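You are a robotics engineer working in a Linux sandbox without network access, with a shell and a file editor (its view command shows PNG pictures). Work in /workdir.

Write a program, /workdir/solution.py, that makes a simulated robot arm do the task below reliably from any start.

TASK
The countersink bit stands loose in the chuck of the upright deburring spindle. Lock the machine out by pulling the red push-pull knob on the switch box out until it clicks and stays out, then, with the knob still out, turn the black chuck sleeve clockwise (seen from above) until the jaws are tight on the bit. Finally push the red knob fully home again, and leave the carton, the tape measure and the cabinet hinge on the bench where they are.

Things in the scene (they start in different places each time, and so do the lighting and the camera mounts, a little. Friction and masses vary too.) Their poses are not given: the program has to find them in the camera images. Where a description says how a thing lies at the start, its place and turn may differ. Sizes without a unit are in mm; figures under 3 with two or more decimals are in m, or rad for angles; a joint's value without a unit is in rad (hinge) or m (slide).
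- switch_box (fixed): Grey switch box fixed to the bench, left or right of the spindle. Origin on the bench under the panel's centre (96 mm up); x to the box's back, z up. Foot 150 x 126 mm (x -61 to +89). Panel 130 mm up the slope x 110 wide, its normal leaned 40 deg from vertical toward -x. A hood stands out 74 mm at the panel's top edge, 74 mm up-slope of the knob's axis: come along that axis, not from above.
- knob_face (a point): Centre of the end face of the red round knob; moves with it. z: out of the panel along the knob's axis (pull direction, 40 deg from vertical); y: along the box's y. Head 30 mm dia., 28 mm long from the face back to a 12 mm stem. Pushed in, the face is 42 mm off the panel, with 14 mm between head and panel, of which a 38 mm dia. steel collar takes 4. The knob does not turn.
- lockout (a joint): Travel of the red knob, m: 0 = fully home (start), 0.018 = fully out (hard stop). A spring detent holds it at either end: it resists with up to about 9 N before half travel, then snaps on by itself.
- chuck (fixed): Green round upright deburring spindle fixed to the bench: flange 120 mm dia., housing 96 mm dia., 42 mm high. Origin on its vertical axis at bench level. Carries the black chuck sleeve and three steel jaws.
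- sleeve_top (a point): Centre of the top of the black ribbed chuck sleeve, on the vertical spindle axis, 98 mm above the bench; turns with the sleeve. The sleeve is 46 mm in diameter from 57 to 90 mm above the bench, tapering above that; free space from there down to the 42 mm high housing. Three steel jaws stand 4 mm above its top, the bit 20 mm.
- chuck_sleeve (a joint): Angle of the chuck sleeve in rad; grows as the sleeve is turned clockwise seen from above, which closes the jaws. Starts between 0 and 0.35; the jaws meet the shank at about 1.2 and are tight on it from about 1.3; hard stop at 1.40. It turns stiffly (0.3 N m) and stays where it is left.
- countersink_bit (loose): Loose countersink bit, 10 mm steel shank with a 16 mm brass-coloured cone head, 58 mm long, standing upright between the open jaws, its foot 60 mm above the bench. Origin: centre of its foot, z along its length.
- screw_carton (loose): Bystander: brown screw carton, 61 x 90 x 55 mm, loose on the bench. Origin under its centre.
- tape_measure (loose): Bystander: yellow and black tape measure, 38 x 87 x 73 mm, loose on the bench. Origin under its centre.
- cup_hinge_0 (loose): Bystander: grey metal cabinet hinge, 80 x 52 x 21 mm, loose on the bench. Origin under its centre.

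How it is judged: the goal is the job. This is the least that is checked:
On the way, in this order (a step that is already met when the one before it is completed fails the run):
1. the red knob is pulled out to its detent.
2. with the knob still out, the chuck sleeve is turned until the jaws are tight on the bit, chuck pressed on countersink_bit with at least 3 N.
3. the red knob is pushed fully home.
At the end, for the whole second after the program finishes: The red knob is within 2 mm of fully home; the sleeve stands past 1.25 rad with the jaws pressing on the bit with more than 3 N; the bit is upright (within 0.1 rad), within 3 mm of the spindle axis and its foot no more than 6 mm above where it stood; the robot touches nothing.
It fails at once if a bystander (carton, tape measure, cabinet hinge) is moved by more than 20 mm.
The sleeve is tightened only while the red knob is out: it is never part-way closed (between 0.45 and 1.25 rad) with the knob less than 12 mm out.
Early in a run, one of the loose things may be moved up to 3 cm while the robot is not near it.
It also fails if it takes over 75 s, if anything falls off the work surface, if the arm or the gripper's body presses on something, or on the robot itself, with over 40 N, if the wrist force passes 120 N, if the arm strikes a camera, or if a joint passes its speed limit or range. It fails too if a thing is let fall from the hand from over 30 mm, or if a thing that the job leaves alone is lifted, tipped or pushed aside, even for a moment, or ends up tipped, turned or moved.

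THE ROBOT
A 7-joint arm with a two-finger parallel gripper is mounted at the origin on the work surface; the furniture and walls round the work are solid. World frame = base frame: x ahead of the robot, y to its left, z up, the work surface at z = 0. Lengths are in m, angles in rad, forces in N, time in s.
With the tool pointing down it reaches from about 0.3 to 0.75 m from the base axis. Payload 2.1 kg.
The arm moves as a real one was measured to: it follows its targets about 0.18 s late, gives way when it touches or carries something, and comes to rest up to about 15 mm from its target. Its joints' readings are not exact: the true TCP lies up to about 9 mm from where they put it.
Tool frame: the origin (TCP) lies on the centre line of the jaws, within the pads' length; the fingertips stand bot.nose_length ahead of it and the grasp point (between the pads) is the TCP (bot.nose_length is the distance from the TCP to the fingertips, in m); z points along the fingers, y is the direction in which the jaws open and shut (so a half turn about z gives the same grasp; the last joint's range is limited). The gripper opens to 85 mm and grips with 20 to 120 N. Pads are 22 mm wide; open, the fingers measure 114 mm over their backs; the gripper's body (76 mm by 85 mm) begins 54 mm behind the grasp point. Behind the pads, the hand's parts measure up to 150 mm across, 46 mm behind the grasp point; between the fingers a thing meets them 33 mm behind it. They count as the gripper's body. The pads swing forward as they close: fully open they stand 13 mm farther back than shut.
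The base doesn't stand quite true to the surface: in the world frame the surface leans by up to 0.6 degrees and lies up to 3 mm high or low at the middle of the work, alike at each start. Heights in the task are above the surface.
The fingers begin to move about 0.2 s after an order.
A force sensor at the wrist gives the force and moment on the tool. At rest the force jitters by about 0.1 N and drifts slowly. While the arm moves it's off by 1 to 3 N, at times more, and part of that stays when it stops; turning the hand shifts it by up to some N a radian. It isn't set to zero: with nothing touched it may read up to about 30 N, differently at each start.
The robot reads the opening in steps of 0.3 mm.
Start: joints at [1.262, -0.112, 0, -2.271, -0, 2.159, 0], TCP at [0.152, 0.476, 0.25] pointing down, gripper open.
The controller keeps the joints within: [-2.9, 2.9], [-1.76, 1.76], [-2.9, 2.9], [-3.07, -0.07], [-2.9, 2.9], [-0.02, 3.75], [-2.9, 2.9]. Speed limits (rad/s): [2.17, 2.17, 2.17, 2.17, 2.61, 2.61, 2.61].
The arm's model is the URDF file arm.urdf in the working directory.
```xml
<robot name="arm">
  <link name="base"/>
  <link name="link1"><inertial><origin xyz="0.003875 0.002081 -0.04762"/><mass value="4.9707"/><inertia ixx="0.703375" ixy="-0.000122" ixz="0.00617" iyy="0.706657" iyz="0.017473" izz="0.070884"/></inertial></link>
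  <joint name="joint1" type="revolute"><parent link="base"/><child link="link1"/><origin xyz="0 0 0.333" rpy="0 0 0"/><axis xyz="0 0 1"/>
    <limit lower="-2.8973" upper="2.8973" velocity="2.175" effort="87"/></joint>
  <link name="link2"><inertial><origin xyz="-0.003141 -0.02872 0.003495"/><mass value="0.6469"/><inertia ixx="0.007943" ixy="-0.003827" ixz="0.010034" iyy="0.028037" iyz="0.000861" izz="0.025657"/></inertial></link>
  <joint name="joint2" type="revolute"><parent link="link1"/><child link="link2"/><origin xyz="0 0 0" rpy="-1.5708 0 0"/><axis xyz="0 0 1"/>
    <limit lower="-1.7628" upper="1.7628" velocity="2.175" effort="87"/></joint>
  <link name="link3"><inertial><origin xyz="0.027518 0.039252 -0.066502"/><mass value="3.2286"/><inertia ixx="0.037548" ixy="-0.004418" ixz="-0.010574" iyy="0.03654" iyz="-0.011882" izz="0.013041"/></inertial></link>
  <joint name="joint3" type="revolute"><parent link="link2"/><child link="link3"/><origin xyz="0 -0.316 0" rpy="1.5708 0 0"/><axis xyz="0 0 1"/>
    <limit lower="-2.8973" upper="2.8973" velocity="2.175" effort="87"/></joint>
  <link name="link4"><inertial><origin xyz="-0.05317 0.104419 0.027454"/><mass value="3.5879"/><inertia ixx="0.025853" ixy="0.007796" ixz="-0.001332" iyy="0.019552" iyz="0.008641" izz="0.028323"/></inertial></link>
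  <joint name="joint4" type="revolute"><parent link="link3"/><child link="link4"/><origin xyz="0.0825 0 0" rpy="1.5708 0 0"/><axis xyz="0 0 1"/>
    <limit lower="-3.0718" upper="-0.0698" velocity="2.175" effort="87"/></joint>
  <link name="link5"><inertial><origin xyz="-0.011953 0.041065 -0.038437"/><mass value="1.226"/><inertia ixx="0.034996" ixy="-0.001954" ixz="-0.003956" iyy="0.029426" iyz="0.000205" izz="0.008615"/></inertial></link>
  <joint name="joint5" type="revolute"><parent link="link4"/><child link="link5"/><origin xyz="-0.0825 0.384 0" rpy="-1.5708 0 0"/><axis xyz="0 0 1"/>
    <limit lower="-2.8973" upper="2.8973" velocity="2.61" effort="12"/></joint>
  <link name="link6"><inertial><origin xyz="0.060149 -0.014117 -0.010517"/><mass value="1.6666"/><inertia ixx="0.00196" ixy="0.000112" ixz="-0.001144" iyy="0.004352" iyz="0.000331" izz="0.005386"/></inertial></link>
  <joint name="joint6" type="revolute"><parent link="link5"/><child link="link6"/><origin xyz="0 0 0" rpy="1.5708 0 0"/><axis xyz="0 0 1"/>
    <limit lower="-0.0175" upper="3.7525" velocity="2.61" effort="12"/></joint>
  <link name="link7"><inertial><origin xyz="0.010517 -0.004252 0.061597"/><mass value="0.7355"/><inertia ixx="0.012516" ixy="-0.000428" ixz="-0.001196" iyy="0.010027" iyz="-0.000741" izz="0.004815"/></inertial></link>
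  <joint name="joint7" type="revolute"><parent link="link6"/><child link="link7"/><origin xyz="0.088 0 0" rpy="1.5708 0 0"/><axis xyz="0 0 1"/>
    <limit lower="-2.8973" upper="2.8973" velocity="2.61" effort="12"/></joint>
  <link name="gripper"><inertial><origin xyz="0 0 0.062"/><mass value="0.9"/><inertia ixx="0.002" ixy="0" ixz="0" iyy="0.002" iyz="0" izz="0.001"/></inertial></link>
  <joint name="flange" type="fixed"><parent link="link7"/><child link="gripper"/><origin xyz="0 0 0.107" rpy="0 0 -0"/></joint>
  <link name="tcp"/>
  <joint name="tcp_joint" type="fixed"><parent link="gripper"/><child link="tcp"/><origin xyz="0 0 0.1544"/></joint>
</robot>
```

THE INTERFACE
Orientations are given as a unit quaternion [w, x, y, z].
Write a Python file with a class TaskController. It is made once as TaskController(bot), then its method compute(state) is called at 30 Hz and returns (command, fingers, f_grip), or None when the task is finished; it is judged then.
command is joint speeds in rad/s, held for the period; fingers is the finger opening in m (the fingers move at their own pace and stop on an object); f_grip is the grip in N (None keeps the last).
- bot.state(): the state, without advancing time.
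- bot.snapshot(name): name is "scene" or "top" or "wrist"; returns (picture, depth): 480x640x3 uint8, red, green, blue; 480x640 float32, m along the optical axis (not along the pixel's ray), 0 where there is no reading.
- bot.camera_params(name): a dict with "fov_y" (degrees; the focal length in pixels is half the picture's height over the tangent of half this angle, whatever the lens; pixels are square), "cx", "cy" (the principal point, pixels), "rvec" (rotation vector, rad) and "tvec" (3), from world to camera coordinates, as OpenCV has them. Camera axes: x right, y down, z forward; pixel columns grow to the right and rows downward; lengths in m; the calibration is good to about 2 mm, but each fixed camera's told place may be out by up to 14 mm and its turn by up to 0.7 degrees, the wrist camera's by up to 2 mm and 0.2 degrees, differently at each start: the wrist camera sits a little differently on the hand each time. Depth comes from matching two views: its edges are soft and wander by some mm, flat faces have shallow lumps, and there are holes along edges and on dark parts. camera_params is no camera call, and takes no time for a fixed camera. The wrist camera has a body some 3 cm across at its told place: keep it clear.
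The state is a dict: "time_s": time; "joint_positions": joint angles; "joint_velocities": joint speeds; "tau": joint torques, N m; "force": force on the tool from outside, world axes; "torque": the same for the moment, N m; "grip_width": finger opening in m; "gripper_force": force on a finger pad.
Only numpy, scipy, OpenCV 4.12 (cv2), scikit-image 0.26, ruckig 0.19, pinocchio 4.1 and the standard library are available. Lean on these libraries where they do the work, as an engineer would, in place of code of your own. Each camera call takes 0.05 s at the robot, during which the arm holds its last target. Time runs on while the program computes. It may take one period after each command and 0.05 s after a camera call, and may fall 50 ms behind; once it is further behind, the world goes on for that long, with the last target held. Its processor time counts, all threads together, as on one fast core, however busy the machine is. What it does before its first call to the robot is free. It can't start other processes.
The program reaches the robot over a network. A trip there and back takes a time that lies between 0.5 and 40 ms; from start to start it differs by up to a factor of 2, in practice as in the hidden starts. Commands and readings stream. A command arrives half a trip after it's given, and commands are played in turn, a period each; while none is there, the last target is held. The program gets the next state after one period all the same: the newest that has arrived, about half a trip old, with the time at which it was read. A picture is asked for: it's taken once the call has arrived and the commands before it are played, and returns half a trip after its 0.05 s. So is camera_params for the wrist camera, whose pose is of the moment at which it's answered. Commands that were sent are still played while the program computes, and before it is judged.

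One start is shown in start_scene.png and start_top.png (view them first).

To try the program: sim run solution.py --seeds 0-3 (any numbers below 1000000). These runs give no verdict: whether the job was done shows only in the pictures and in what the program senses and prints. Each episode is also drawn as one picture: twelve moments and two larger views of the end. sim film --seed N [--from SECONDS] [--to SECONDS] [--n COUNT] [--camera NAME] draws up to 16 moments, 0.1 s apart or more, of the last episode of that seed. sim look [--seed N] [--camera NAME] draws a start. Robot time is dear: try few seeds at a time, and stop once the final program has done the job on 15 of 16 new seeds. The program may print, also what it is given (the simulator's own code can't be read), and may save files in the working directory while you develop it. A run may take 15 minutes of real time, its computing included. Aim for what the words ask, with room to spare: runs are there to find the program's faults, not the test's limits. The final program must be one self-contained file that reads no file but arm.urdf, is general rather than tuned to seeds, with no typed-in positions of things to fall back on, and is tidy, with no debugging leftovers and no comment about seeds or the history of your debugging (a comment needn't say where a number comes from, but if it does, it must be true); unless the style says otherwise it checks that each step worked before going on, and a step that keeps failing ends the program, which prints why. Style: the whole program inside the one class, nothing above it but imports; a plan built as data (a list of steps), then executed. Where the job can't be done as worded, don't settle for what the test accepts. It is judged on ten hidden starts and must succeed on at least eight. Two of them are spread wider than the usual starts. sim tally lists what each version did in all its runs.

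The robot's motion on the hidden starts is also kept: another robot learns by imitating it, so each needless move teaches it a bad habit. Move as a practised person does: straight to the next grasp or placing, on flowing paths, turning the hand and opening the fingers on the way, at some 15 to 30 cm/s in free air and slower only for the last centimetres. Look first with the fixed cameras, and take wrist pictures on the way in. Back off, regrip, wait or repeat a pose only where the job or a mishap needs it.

View /workdir/start_scene.png

View /workdir/start_top.png

```bash
cd /workdir; ls -la; sim --help; sim run --help; sim look --help; sim film --help; nproc; which python python3; python3 -c "import matplotlib"
```

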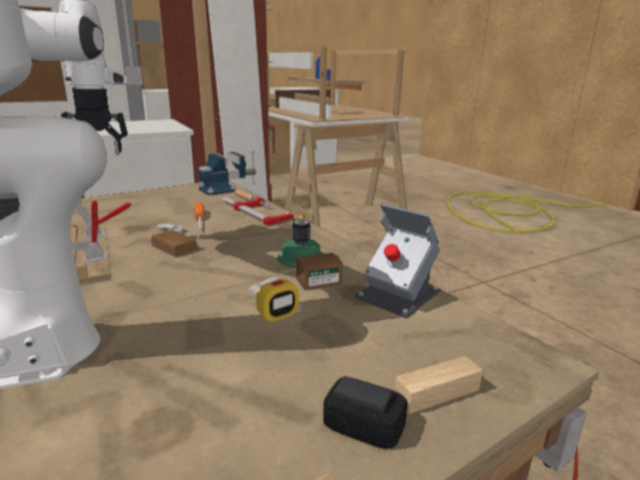

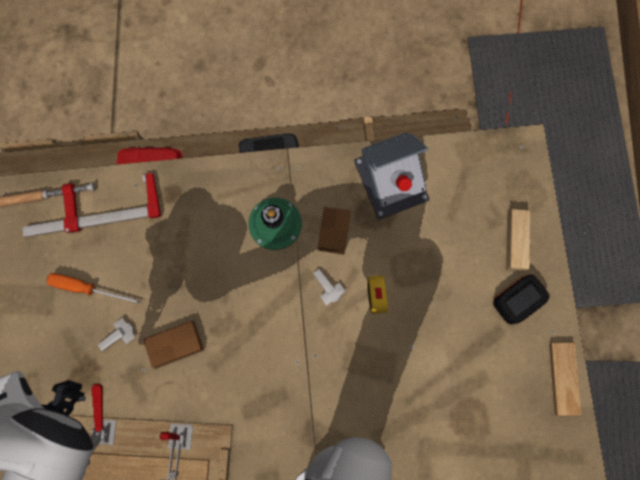

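```text
total 864
drwxr-xr-x  3 agent agent   4096 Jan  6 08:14 .
drwxr-xr-x 23 root  root    4096 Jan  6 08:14 ..
-rw-r--r--  1 agent agent   3563 Jan  1  1970 arm.urdf
drwxr-xr-x  2 agent agent   4096 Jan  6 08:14 pics
-rw-r--r--  1 agent agent 426537 Jan  1  1970 start_scene.png
-rw-r--r--  1 agent agent 436037 Jan  1  1970 start_top.png
usage: sim [-h] {run,look,film,tally} ...

positional arguments:
  {run,look,film,tally}

options:
  -h, --help            show this help message and exit
usage: sim run [-h] [--seeds SEEDS] [--film] program

positional arguments:
  program

options:
  -h, --help     show this help message and exit
  --seeds SEEDS
  --film
usage: sim look [-h] [--seed SEED] [--camera CAMERA]

options:
  -h, --help       show this help message and exit
  --seed SEED
  --camera CAMERA
usage: sim film [-h] [--seed SEED] [--from START] [--to STOP] [--n N]
                [--camera CAMERA]

options:
  -h, --help       show this help message and exit
  --seed SEED
  --from START
  --to STOP
  --n N
  --camera CAMERA
4
/bin/python
/bin/python3
Traceback (most recent call last):
  File "<string>", line 1, in <module>
    import matplotlib
ModuleNotFoundError: No module named 'matplotlib'
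```

```bash
cd /workdir; cat arm.urdf | tail -8; for s in 1 2 3 4 5 6; do sim look --seed $s --camera top; done; sim look --seed 1 --camera wrist; sim look --seed 2; ls pics
```

```text
  <link name="link7"><inertial><origin xyz="0.010517 -0.004252 0.061597"/><mass value="0.7355"/><inertia ixx="0.012516" ixy="-0.000428" ixz="-0.001196" iyy="0.010027" iyz="-0.000741" izz="0.004815"/></inertial></link>
  <joint name="joint7" type="revolute"><parent link="link6"/><child link="link7"/><origin xyz="0.088 0 0" rpy="1.5708 0 0"/><axis xyz="0 0 1"/>
    <limit lower="-2.8973" upper="2.8973" velocity="2.61" effort="12"/></joint>
  <link name="gripper"><inertial><origin xyz="0 0 0.062"/><mass value="0.9"/><inertia ixx="0.002" ixy="0" ixz="0" iyy="0.002" iyz="0" izz="0.001"/></inertial></link>
  <joint name="flange" type="fixed"><parent link="link7"/><child link="gripper"/><origin xyz="0 0 0.107" rpy="0 0 -0"/></joint>
  <link name="tcp"/>
  <joint name="tcp_joint" type="fixed"><parent link="gripper"/><child link="tcp"/><origin xyz="0 0 0.1544"/></joint>
</robot>picture: /workdir/pics/look_1.png
picture: /workdir/pics/look_2.png
picture: /workdir/pics/look_3.png
picture: /workdir/pics/look_4.png
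picture: /workdir/pics/look_5.png
picture: /workdir/pics/look_6.png
picture: /workdir/pics/look_7.png
picture: /workdir/pics/look_8.png
look_1.png
look_2.png
look_3.png
look_4.png
look_5.png
look_6.png
look_7.png
look_8.png
```

```bash
cd /workdir; python3 -c "
import cv2,numpy as np
im=[cv2.imread(f'pics/look_{i}.png') for i in range(1,9)]
print([i.shape for i in im])
im=[cv2.resize(i,(640,480)) for i in im]
cv2.imwrite('m.png',np.vstack([np.hstack(im[0:3]),np.hstack(im[3:6]),np.hstack(im[6:8]+[im[0]*0])]))"
```

View /workdir/m.png

```text
[(480, 640, 3), (480, 640, 3), (480, 640, 3), (480, 640, 3), (480, 640, 3), (480, 640, 3), (480, 640, 3), (480, 640, 3)]
```

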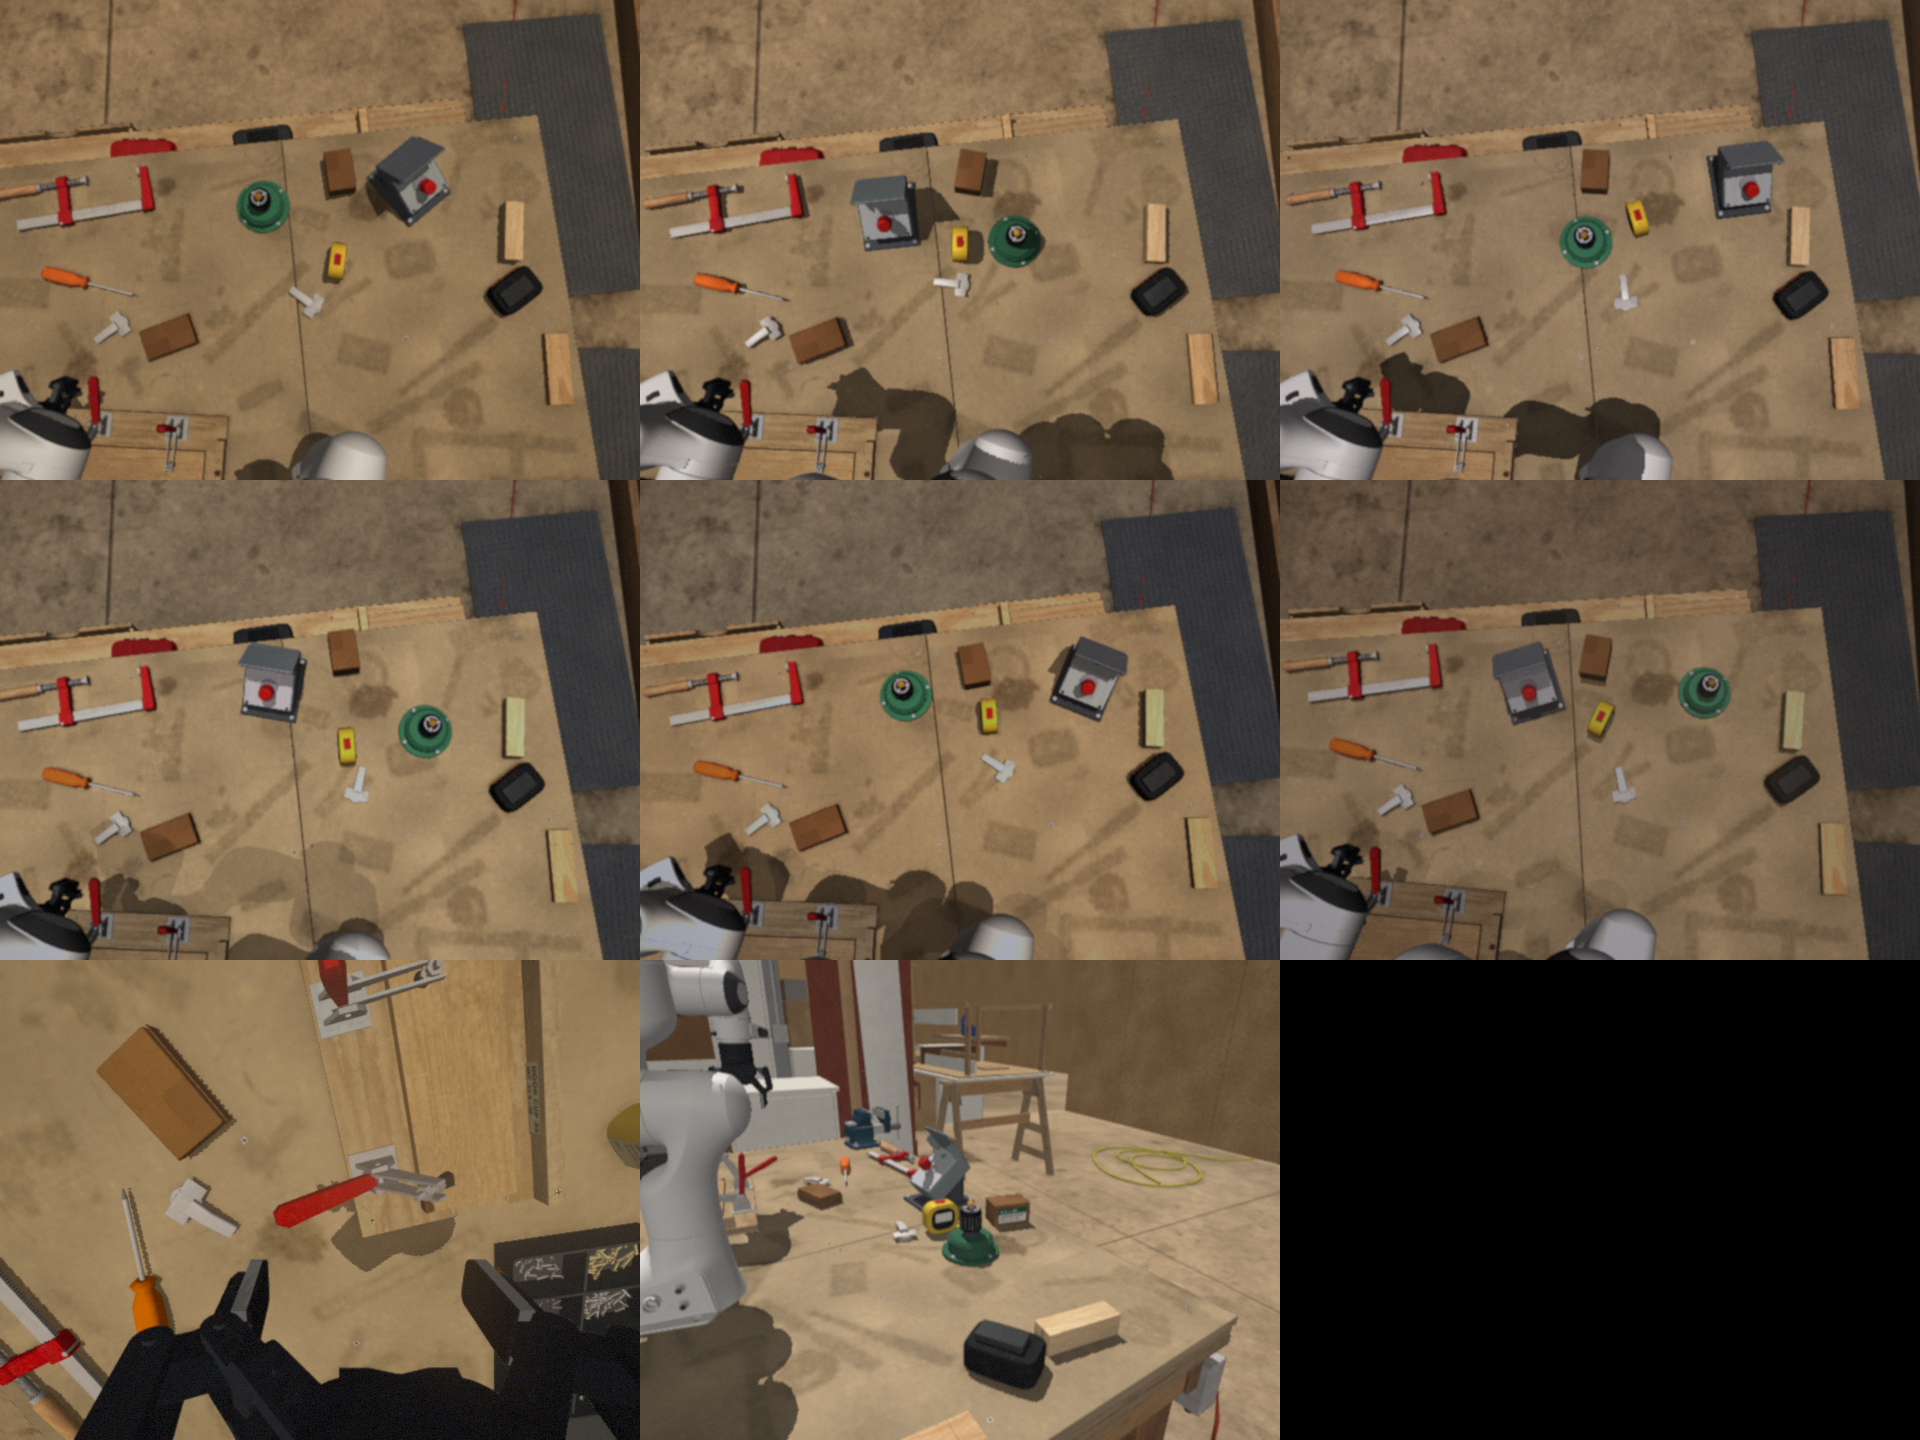

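```bash
cd /workdir; mkdir -p d; cat > dump.py <<'E'
import numpy as np, pickle, time, os
class TaskController:
    def __init__(s, bot):
        s.bot=bot
        d={'state':bot.state(),'nose':bot.nose_length}
        for n in ('top','scene','wrist'):
            d[n]=bot.snapshot(n)+(bot.camera_params(n),)
        print(d['state'],d['nose'],[d[n][2] for n in ('top','scene','wrist')], [a for a in dir(bot) if a[0]!='_'])
        k=len(os.listdir('d'))
        pickle.dump(d,open(f'd/s{k}_{np.random.default_rng().integers(1e6)}.pkl','wb'))
    def compute(s,state): return None
E
time sim run dump.py --seeds 1-8; ls -l d
```

```text
seed 1: ran (1.57 s)
  peaks (forces smoothed over 0.04 s; joint_speed as a share of its limit): {'wrist_N': 0.06, 'joint_speed': 0.0}
  printed:
    {'time_s': 0.0, 'joint_positions': array([ 1.26200247e+00, -1.09351909e-01,  2.93844318e-06, -2.27173893e+00,
            4.27422999e-06,  2.15926137e+00, -6.36578028e-06]), 'joint_velocities': array([-2.40862414e-03,  4.59847192e-05,  3.22132218e-03,  2.03219591e-03,
            1.53680564e-03,  2.71980682e-03,  1.19465426e-03]), 'tau': array([ -0.17974205, -26.44609222,  -0.23604084,  22.84748882,
             0.61384611,   2.58184898,   0.04919527]), 'force': array([  1.92574321, -12.24682787,  -5.55912133]), 'torque': array([-0.13686033,  0.03032269, -0.13774118]), 'gripper_force': 0.0, 'grip_width': 0.08551399999999999} 0.019 [{'fov_y': 41.94630564001449, 'cx': 329.73679653739055, 'cy': 230.87760224009722, 'rvec': array([ 2.11842481, -2.15829372,  0.17656717]), 'tvec': array([0.03035009, 0.49382994, 1.32045164])}, {'fov_y': 55.86574531866932, 'cx': 317.50962328461105, 'cy': 236.9774902294595, 'rvec': array([ 1.88849933, -0.49291661,  0.32856397]), 'tvec': array([-0.45812644,  0.19012146,  0.76809491])}, {'fov_y': 71.13708117726787, 'cx': 318.257870166259, 'cy': 234.69682799465534, 'rvec': array([-0.4711094 , -3.01999522, -0.47354542]), 'tvec': array([ 0.02020579, -0.51378193,  0.2263271 ])}]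 ['PlanningError', 'camera_params', 'nose_length', 'snapshot', 'state']
seed 2: ran (1.57 s)
  peaks (forces smoothed over 0.04 s; joint_speed as a share of its limit): {'wrist_N': 0.06, 'joint_speed': 0.0}
  printed:
    {'time_s': 0.0, 'joint_positions': array([ 1.26202328e+00, -1.09351380e-01,  1.28797916e-05, -2.27172498e+00,
           -1.25426684e-05,  2.15927377e+00,  3.93541786e-06]), 'joint_velocities': array([ 0.0018112 ,  0.00118579,  0.0018489 , -0.00252184,  0.00118415,
            0.00126216,  0.00031159]), 'tau': array([-1.86138950e-01, -2.64846119e+01, -2.98761834e-01,  2.27970757e+01,
            5.87960570e-01,  2.56857937e+00,  4.45984228e-03]), 'force': array([ -0.4991205 ,  -4.68601566, -18.4967036 ]), 'torque': array([ 0.15122127,  0.26519005, -0.07314283]), 'gripper_force': 0.0, 'grip_width': 0.08551399999999999} 0.019 [{'fov_y': 41.94630564001449, 'cx': 329.73679653739055, 'cy': 230.87760224009722, 'rvec': array([ 2.08959281, -2.15525077,  0.19192579]), 'tvec': array([0.03428963, 0.52426563, 1.34705307])}, {'fov_y': 55.86574531866932, 'cx': 317.50962328461105, 'cy': 236.9774902294595, 'rvec': array([ 1.89680457, -0.48498796,  0.32775744]), 'tvec': array([-0.43942836,  0.17839189,  0.79722031])}, {'fov_y': 71.13708117726787, 'cx': 318.257870166259, 'cy': 234.69682799465534, 'rvec': array([-0.4711094 , -3.01999522, -0.47354542]), 'tvec': array([ 0.02020678, -0.51377629,  0.22632364])}] ['PlanningError', 'camera_params', 'nose_length', 'snapshot', 'state']
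seed 3: ran (1.57 s)
  peaks (forces smoothed over 0.04 s; joint_speed as a share of its limit): {'wrist_N': 0.06, 'joint_speed': 0.0}
  printed:
    {'time_s': 0.0, 'joint_positions': array([ 1.26200828e+00, -1.09354161e-01, -2.55861681e-06, -2.27172674e+00,
            2.50777779e-05,  2.15925322e+00,  8.80946517e-06]), 'joint_velocities': array([ 3.20014059e-04,  1.74960883e-03, -4.26857429e-04, -1.85670004e-03,
           -1.99891694e-04, -1.18683304e-03, -6.09557523e-05]), 'tau': array([ -0.14353287, -26.46669114,  -0.27685203,  22.7587504 ,
             0.58686954,   2.59293729,   0.05795368]), 'force': array([ 6.06802727, -0.02781321,  0.56000825]), 'torque': array([ 0.0002946 , -0.08499909, -0.05028026]), 'gripper_force': 0.0, 'grip_width': 0.08551399999999999} 0.019 [{'fov_y': 41.94630564001449, 'cx': 329.73679653739055, 'cy': 230.87760224009722, 'rvec': array([ 2.12245055, -2.14758402,  0.18438938]), 'tvec': array([0.015645  , 0.51609138, 1.34625732])}, {'fov_y': 55.86574531866932, 'cx': 317.50962328461105, 'cy': 236.9774902294595, 'rvec': array([ 1.90487616, -0.44244945,  0.33487984]), 'tvec': array([-0.43727407,  0.17691884,  0.78892524])}, {'fov_y': 71.13708117726787, 'cx': 318.257870166259, 'cy': 234.69682799465534, 'rvec': array([-0.47110881, -3.01999522, -0.47354543]), 'tvec': array([ 0.02020668, -0.5137808 ,  0.22632888])}] ['PlanningError', 'camera_params', 'nose_length', 'snapshot', 'state']
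seed 4: ran (1.58 s)
  peaks (forces smoothed over 0.04 s; joint_speed as a share of its limit): {'wrist_N': 0.06, 'joint_speed': 0.0}
  printed:
    {'time_s': 0.0, 'joint_positions': array([ 1.26200611e+00, -1.09351259e-01,  8.51498467e-06, -2.27171435e+00,
            7.49856360e-06,  2.15925217e+00, -2.47332052e-05]), 'joint_velocities': array([-7.95585662e-04, -1.10041833e-03, -1.17460340e-03,  2.34565864e-04,
            8.95760163e-04, -2.08856516e-05, -6.83627000e-05]), 'tau': array([-1.71078846e-01, -2.65185749e+01, -2.92187640e-01,  2.28047717e+01,
            5.67778842e-01,  2.62382631e+00, -5.70633269e-03]), 'force': array([-15.09808111,  -1.25966707,  -4.56872823]), 'torque': array([ 0.0254747 ,  0.4636358 , -0.15713176]), 'gripper_force': 0.0, 'grip_width': 0.08551399999999999} 0.019 [{'fov_y': 41.94630564001449, 'cx': 329.73679653739055, 'cy': 230.87760224009722, 'rvec': array([ 2.08697814, -2.16610382,  0.20927934]), 'tvec': array([0.02770701, 0.52976452, 1.29993636])}, {'fov_y': 55.86574531866932, 'cx': 317.50962328461105, 'cy': 236.9774902294595, 'rvec': array([ 1.9271894 , -0.49618858,  0.32221642]), 'tvec': array([-0.44576105,  0.18570559,  0.78514165])}, {'fov_y': 71.13708117726787, 'cx': 318.257870166259, 'cy': 234.69682799465534, 'rvec': array([-0.47110855, -3.01999529, -0.47354546]), 'tvec': array([ 0.02020561, -0.5137835 ,  0.22632659])}] ['PlanningError', 'camera_params', 'nose_length', 'snapshot', 'state']
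seed 5: ran (1.54 s)
  peaks (forces smoothed over 0.04 s; joint_speed as a share of its limit): {'wrist_N': 0.06, 'joint_speed': 0.0}
  printed:
    {'time_s': 0.0, 'joint_positions': array([ 1.26200945e+00, -1.09367648e-01,  4.49581800e-06, -2.27175031e+00,
            1.04348760e-05,  2.15923275e+00, -2.94148006e-05]), 'joint_velocities': array([-0.00137082, -0.00236413,  0.00100562, -0.00048371,  0.00105933,
           -0.00305166, -0.00172467]), 'tau': array([ -0.15357508, -26.52876767,  -0.25372545,  22.73943386,
             0.56020604,   2.55815727,   0.06697788]), 'force': array([  2.95891304, -15.14370047,  -2.95612759]), 'torque': array([-0.88225976, -0.29483705,  0.64839046]), 'gripper_force': 0.0, 'grip_width': 0.08551399999999999} 0.019 [{'fov_y': 41.94630564001449, 'cx': 329.73679653739055, 'cy': 230.87760224009722, 'rvec': array([ 2.07465429, -2.1664602 ,  0.21166173]), 'tvec': array([0.03406485, 0.52258297, 1.33237852])}, {'fov_y': 55.86574531866932, 'cx': 317.50962328461105, 'cy': 236.9774902294595, 'rvec': array([ 1.86910905, -0.50832679,  0.32926787]), 'tvec': array([-0.44757236,  0.21277533,  0.7567727 ])}, {'fov_y': 71.13708117726787, 'cx': 318.257870166259, 'cy': 234.69682799465534, 'rvec': array([-0.47110901, -3.01999522, -0.47354514]), 'tvec': array([ 0.02020734, -0.5137766 ,  0.226326  ])}] ['PlanningError', 'camera_params', 'nose_length', 'snapshot', 'state']
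seed 6: ran (1.55 s)
  peaks (forces smoothed over 0.04 s; joint_speed as a share of its limit): {'wrist_N': 0.06, 'joint_speed': 0.0}
  printed:
    {'time_s': 0.0, 'joint_positions': array([ 1.26198563e+00, -1.09370187e-01,  3.93751844e-06, -2.27173337e+00,
           -1.76795225e-05,  2.15927110e+00, -2.67091473e-06]), 'joint_velocities': array([ 0.00021871, -0.00132406, -0.00077472,  0.00044587,  0.00038155,
           -0.00019542,  0.00020218]), 'tau': array([-1.35489932e-01, -2.64482669e+01, -2.54424310e-01,  2.28050616e+01,
            5.41662486e-01,  2.59009041e+00,  1.98956623e-02]), 'force': array([-6.73211836, 17.11753779,  1.90820261]), 'torque': array([0.45894207, 0.16590976, 0.13200548]), 'gripper_force': 0.0, 'grip_width': 0.08551399999999999} 0.019 [{'fov_y': 41.94630564001449, 'cx': 329.73679653739055, 'cy': 230.87760224009722, 'rvec': array([ 2.15781455, -2.09967739,  0.19663594]), 'tvec': array([-0.00978509,  0.50970753,  1.34538832])}, {'fov_y': 55.86574531866932, 'cx': 317.50962328461105, 'cy': 236.9774902294595, 'rvec': array([ 1.89455225, -0.49946091,  0.31128655]), 'tvec': array([-0.44218985,  0.21968623,  0.77290595])}, {'fov_y': 71.13708117726787, 'cx': 318.257870166259, 'cy': 234.69682799465534, 'rvec': array([-0.47110901, -3.01999522, -0.47354514]), 'tvec': array([ 0.02020616, -0.51378186,  0.22632784])}] ['PlanningError', 'camera_params', 'nose_length', 'snapshot', 'state']
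seed 7: ran (1.55 s)
  peaks (forces smoothed over 0.04 s; joint_speed as a share of its limit): {'wrist_N': 0.06, 'joint_speed': 0.0}
  printed:
    {'time_s': 0.0, 'joint_positions': array([ 1.26199129e+00, -1.09350731e-01,  6.44089903e-07, -2.27175625e+00,
            7.62316800e-06,  2.15923775e+00, -3.48339712e-06]), 'joint_velocities': array([ 0.0001597 ,  0.00041894,  0.00248126, -0.0020764 ,  0.00085282,
            0.00166899, -0.00113815]), 'tau': array([ -0.09927251, -26.51371115,  -0.32421967,  22.84389644,
             0.56469329,   2.52061387,   0.05293672]), 'force': array([  3.59544826, -12.02384981,   1.3353162 ]), 'torque': array([-0.2659804 , -0.07010097,  0.0362416 ]), 'gripper_force': 0.0, 'grip_width': 0.08551399999999999} 0.019 [{'fov_y': 41.94630564001449, 'cx': 329.73679653739055, 'cy': 230.87760224009722, 'rvec': array([ 2.13179607, -2.15191912,  0.2208368 ]), 'tvec': array([-0.00337932,  0.51310032,  1.31210749])}, {'fov_y': 55.86574531866932, 'cx': 317.50962328461105, 'cy': 236.9774902294595, 'rvec': array([ 1.85374439, -0.52747337,  0.34039739]), 'tvec': array([-0.44518389,  0.21000595,  0.77324744])}, {'fov_y': 71.13708117726787, 'cx': 318.257870166259, 'cy': 234.69682799465534, 'rvec': array([-0.47110857, -3.01999527, -0.47354533]), 'tvec': array([ 0.02020512, -0.51378348,  0.22632467])}] ['PlanningError', 'camera_params', 'nose_length', 'snapshot', 'state']
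seed 8: ran (1.57 s)
  peaks (forces smoothed over 0.04 s; joint_speed as a share of its limit): {'wrist_N': 0.06, 'joint_speed': 0.0}
  printed:
    {'time_s': 0.0, 'joint_positions': array([ 1.26200345e+00, -1.09361362e-01, -2.36135112e-05, -2.27171628e+00,
            1.82151621e-05,  2.15927593e+00,  1.14279928e-05]), 'joint_velocities': array([ 0.00014446,  0.00020239,  0.0001896 ,  0.0002518 ,  0.00060427,
           -0.00152526, -0.00251435]), 'tau': array([-1.00426045e-01, -2.65232785e+01, -2.84754402e-01,  2.27540535e+01,
            5.96081594e-01,  2.57243781e+00,  1.34663742e-02]), 'force': array([-0.25711682,  0.6373348 , 10.85568247]), 'torque': array([-0.11432773,  0.1603499 , -0.01989286]), 'gripper_force': 0.0, 'grip_width': 0.08551399999999999} 0.019 [{'fov_y': 41.94630564001449, 'cx': 329.73679653739055, 'cy': 230.87760224009722, 'rvec': array([ 2.00770137, -2.22739002,  0.22180961]), 'tvec': array([0.05393396, 0.52526442, 1.3301565 ])}, {'fov_y': 55.86574531866932, 'cx': 317.50962328461105, 'cy': 236.9774902294595, 'rvec': array([ 1.89449847, -0.50257861,  0.37486843]), 'tvec': array([-0.4624947 ,  0.19351707,  0.77000559])}, {'fov_y': 71.13708117726787, 'cx': 318.257870166259, 'cy': 234.69682799465534, 'rvec': array([-0.47110881, -3.01999522, -0.47354543]), 'tvec': array([ 0.02020707, -0.51377611,  0.22632376])}] ['PlanningError', 'camera_params', 'nose_length', 'snapshot', 'state']
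8 run
total 50432
-rw-r--r-- 1 agent agent 6452690 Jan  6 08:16 s0_214498.pkl
-rw-r--r-- 1 agent agent 6452690 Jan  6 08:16 s1_20396.pkl
-rw-r--r-- 1 agent agent 6452690 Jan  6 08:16 s2_375369.pkl
-rw-r--r-- 1 agent agent 6452690 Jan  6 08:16 s3_760130.pkl
-rw-r--r-- 1 agent agent 6452690 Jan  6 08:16 s4_725460.pkl
-rw-r--r-- 1 agent agent 6452690 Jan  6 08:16 s5_352456.pkl
-rw-r--r-- 1 agent agent 6452690 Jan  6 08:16 s6_32411.pkl
-rw-r--r-- 1 agent agent 6452690 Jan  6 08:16 s7_321447.pkl

real	0m9.466s
user	0m0.023s
sys	0m0.004s
```

```bash
cd /workdir; cat > u.py <<'E'
import numpy as np,cv2,pickle,glob,pinocchio as pin
np.set_printoptions(precision=4,suppress=True,linewidth=170)
m=pin.buildModelFromUrdf('arm.urdf');dt=m.createData();fid=m.getFrameId('tcp')
def fk(q):
    pin.framesForwardKinematics(m,dt,np.array(q));return dt.oMf[fid].homogeneous.copy()
def camT(p):
    R=cv2.Rodrigues(p['rvec'])[0];T=np.eye(4);T[:3,:3]=R.T;T[:3,3]=-R.T@p['tvec'];return T
def cloud(dep,p):
    f=240/np.tan(np.radians(p['fov_y'])/2);v,u=np.mgrid[:480,:640]
    P=np.stack([(u-p['cx'])/f*dep,(v-p['cy'])/f*dep,dep],-1);T=camT(p)
    return P@T[:3,:3].T+T[:3,3]
E
python3 -c "
from u import *
rows=[]
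for f in sorted(glob.glob('d/s*')):
    d=pickle.load(open(f,'rb'))
    if not rows:
        T=fk(d['state']['joint_positions']);print(T);print(np.linalg.inv(T)@camT(d['wrist'][2]));print(camT(d['top'][2]));print(camT(d['scene'][2]))
    im,dep,p=d['top'];P=cloud(dep,p)
    z=cv2.applyColorMap(np.clip((P[...,2]+.02)/.22*255,0,255).astype('u1'),cv2.COLORMAP_TURBO);z[dep==0]=0
    rows.append(cv2.resize(np.vstack([im[120:300,190:520,::-1],z[120:300,190:520]]),None,fx=2,fy=2,interpolation=0))
cv2.imwrite('m.png',np.vstack([np.hstack(rows[:3]),np.hstack(rows[3:6])]))
o=[]
for n in ('scene','wrist'):
    im,dep,p=d[n];P=cloud(dep,p)
    z=cv2.applyColorMap(np.clip((P[...,2]+.02)/.32*255,0,255).astype('u1'),cv2.COLORMAP_TURBO);z[dep==0]=0
    o.append(np.hstack([im[...,::-1],z]))
print(dep[dep>0].min())
cv2.imwrite('m2.png',np.vstack(o))
"
```

View /workdir/m.png

View /workdir/m2.png

```text
[[ 0.3039  0.9527 -0.0009  0.1518]
 [ 0.9527 -0.3039 -0.003   0.4758]
 [-0.0031  0.     -1.      0.2488]
 [ 0.      0.      0.      1.    ]]
[[ 0.0009  0.951   0.3092 -0.0801]
 [-1.      0.0006  0.0011  0.0203]
 [ 0.0008 -0.3092  0.951  -0.1238]
 [ 0.      0.      0.      1.    ]]
[[-0.0303 -0.9825  0.1837  0.2688]
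 [-0.9995  0.0311  0.0015  0.016 ]
 [-0.0072 -0.1835 -0.983   1.4206]
 [ 0.      0.      0.      1.    ]]
[[ 0.878  -0.1763  0.4449  0.0626]
 [-0.4786 -0.3188  0.8181 -0.8057]
 [-0.0024 -0.9313 -0.3643  0.4555]
 [ 0.      0.      0.      1.    ]]
0.058763567
```

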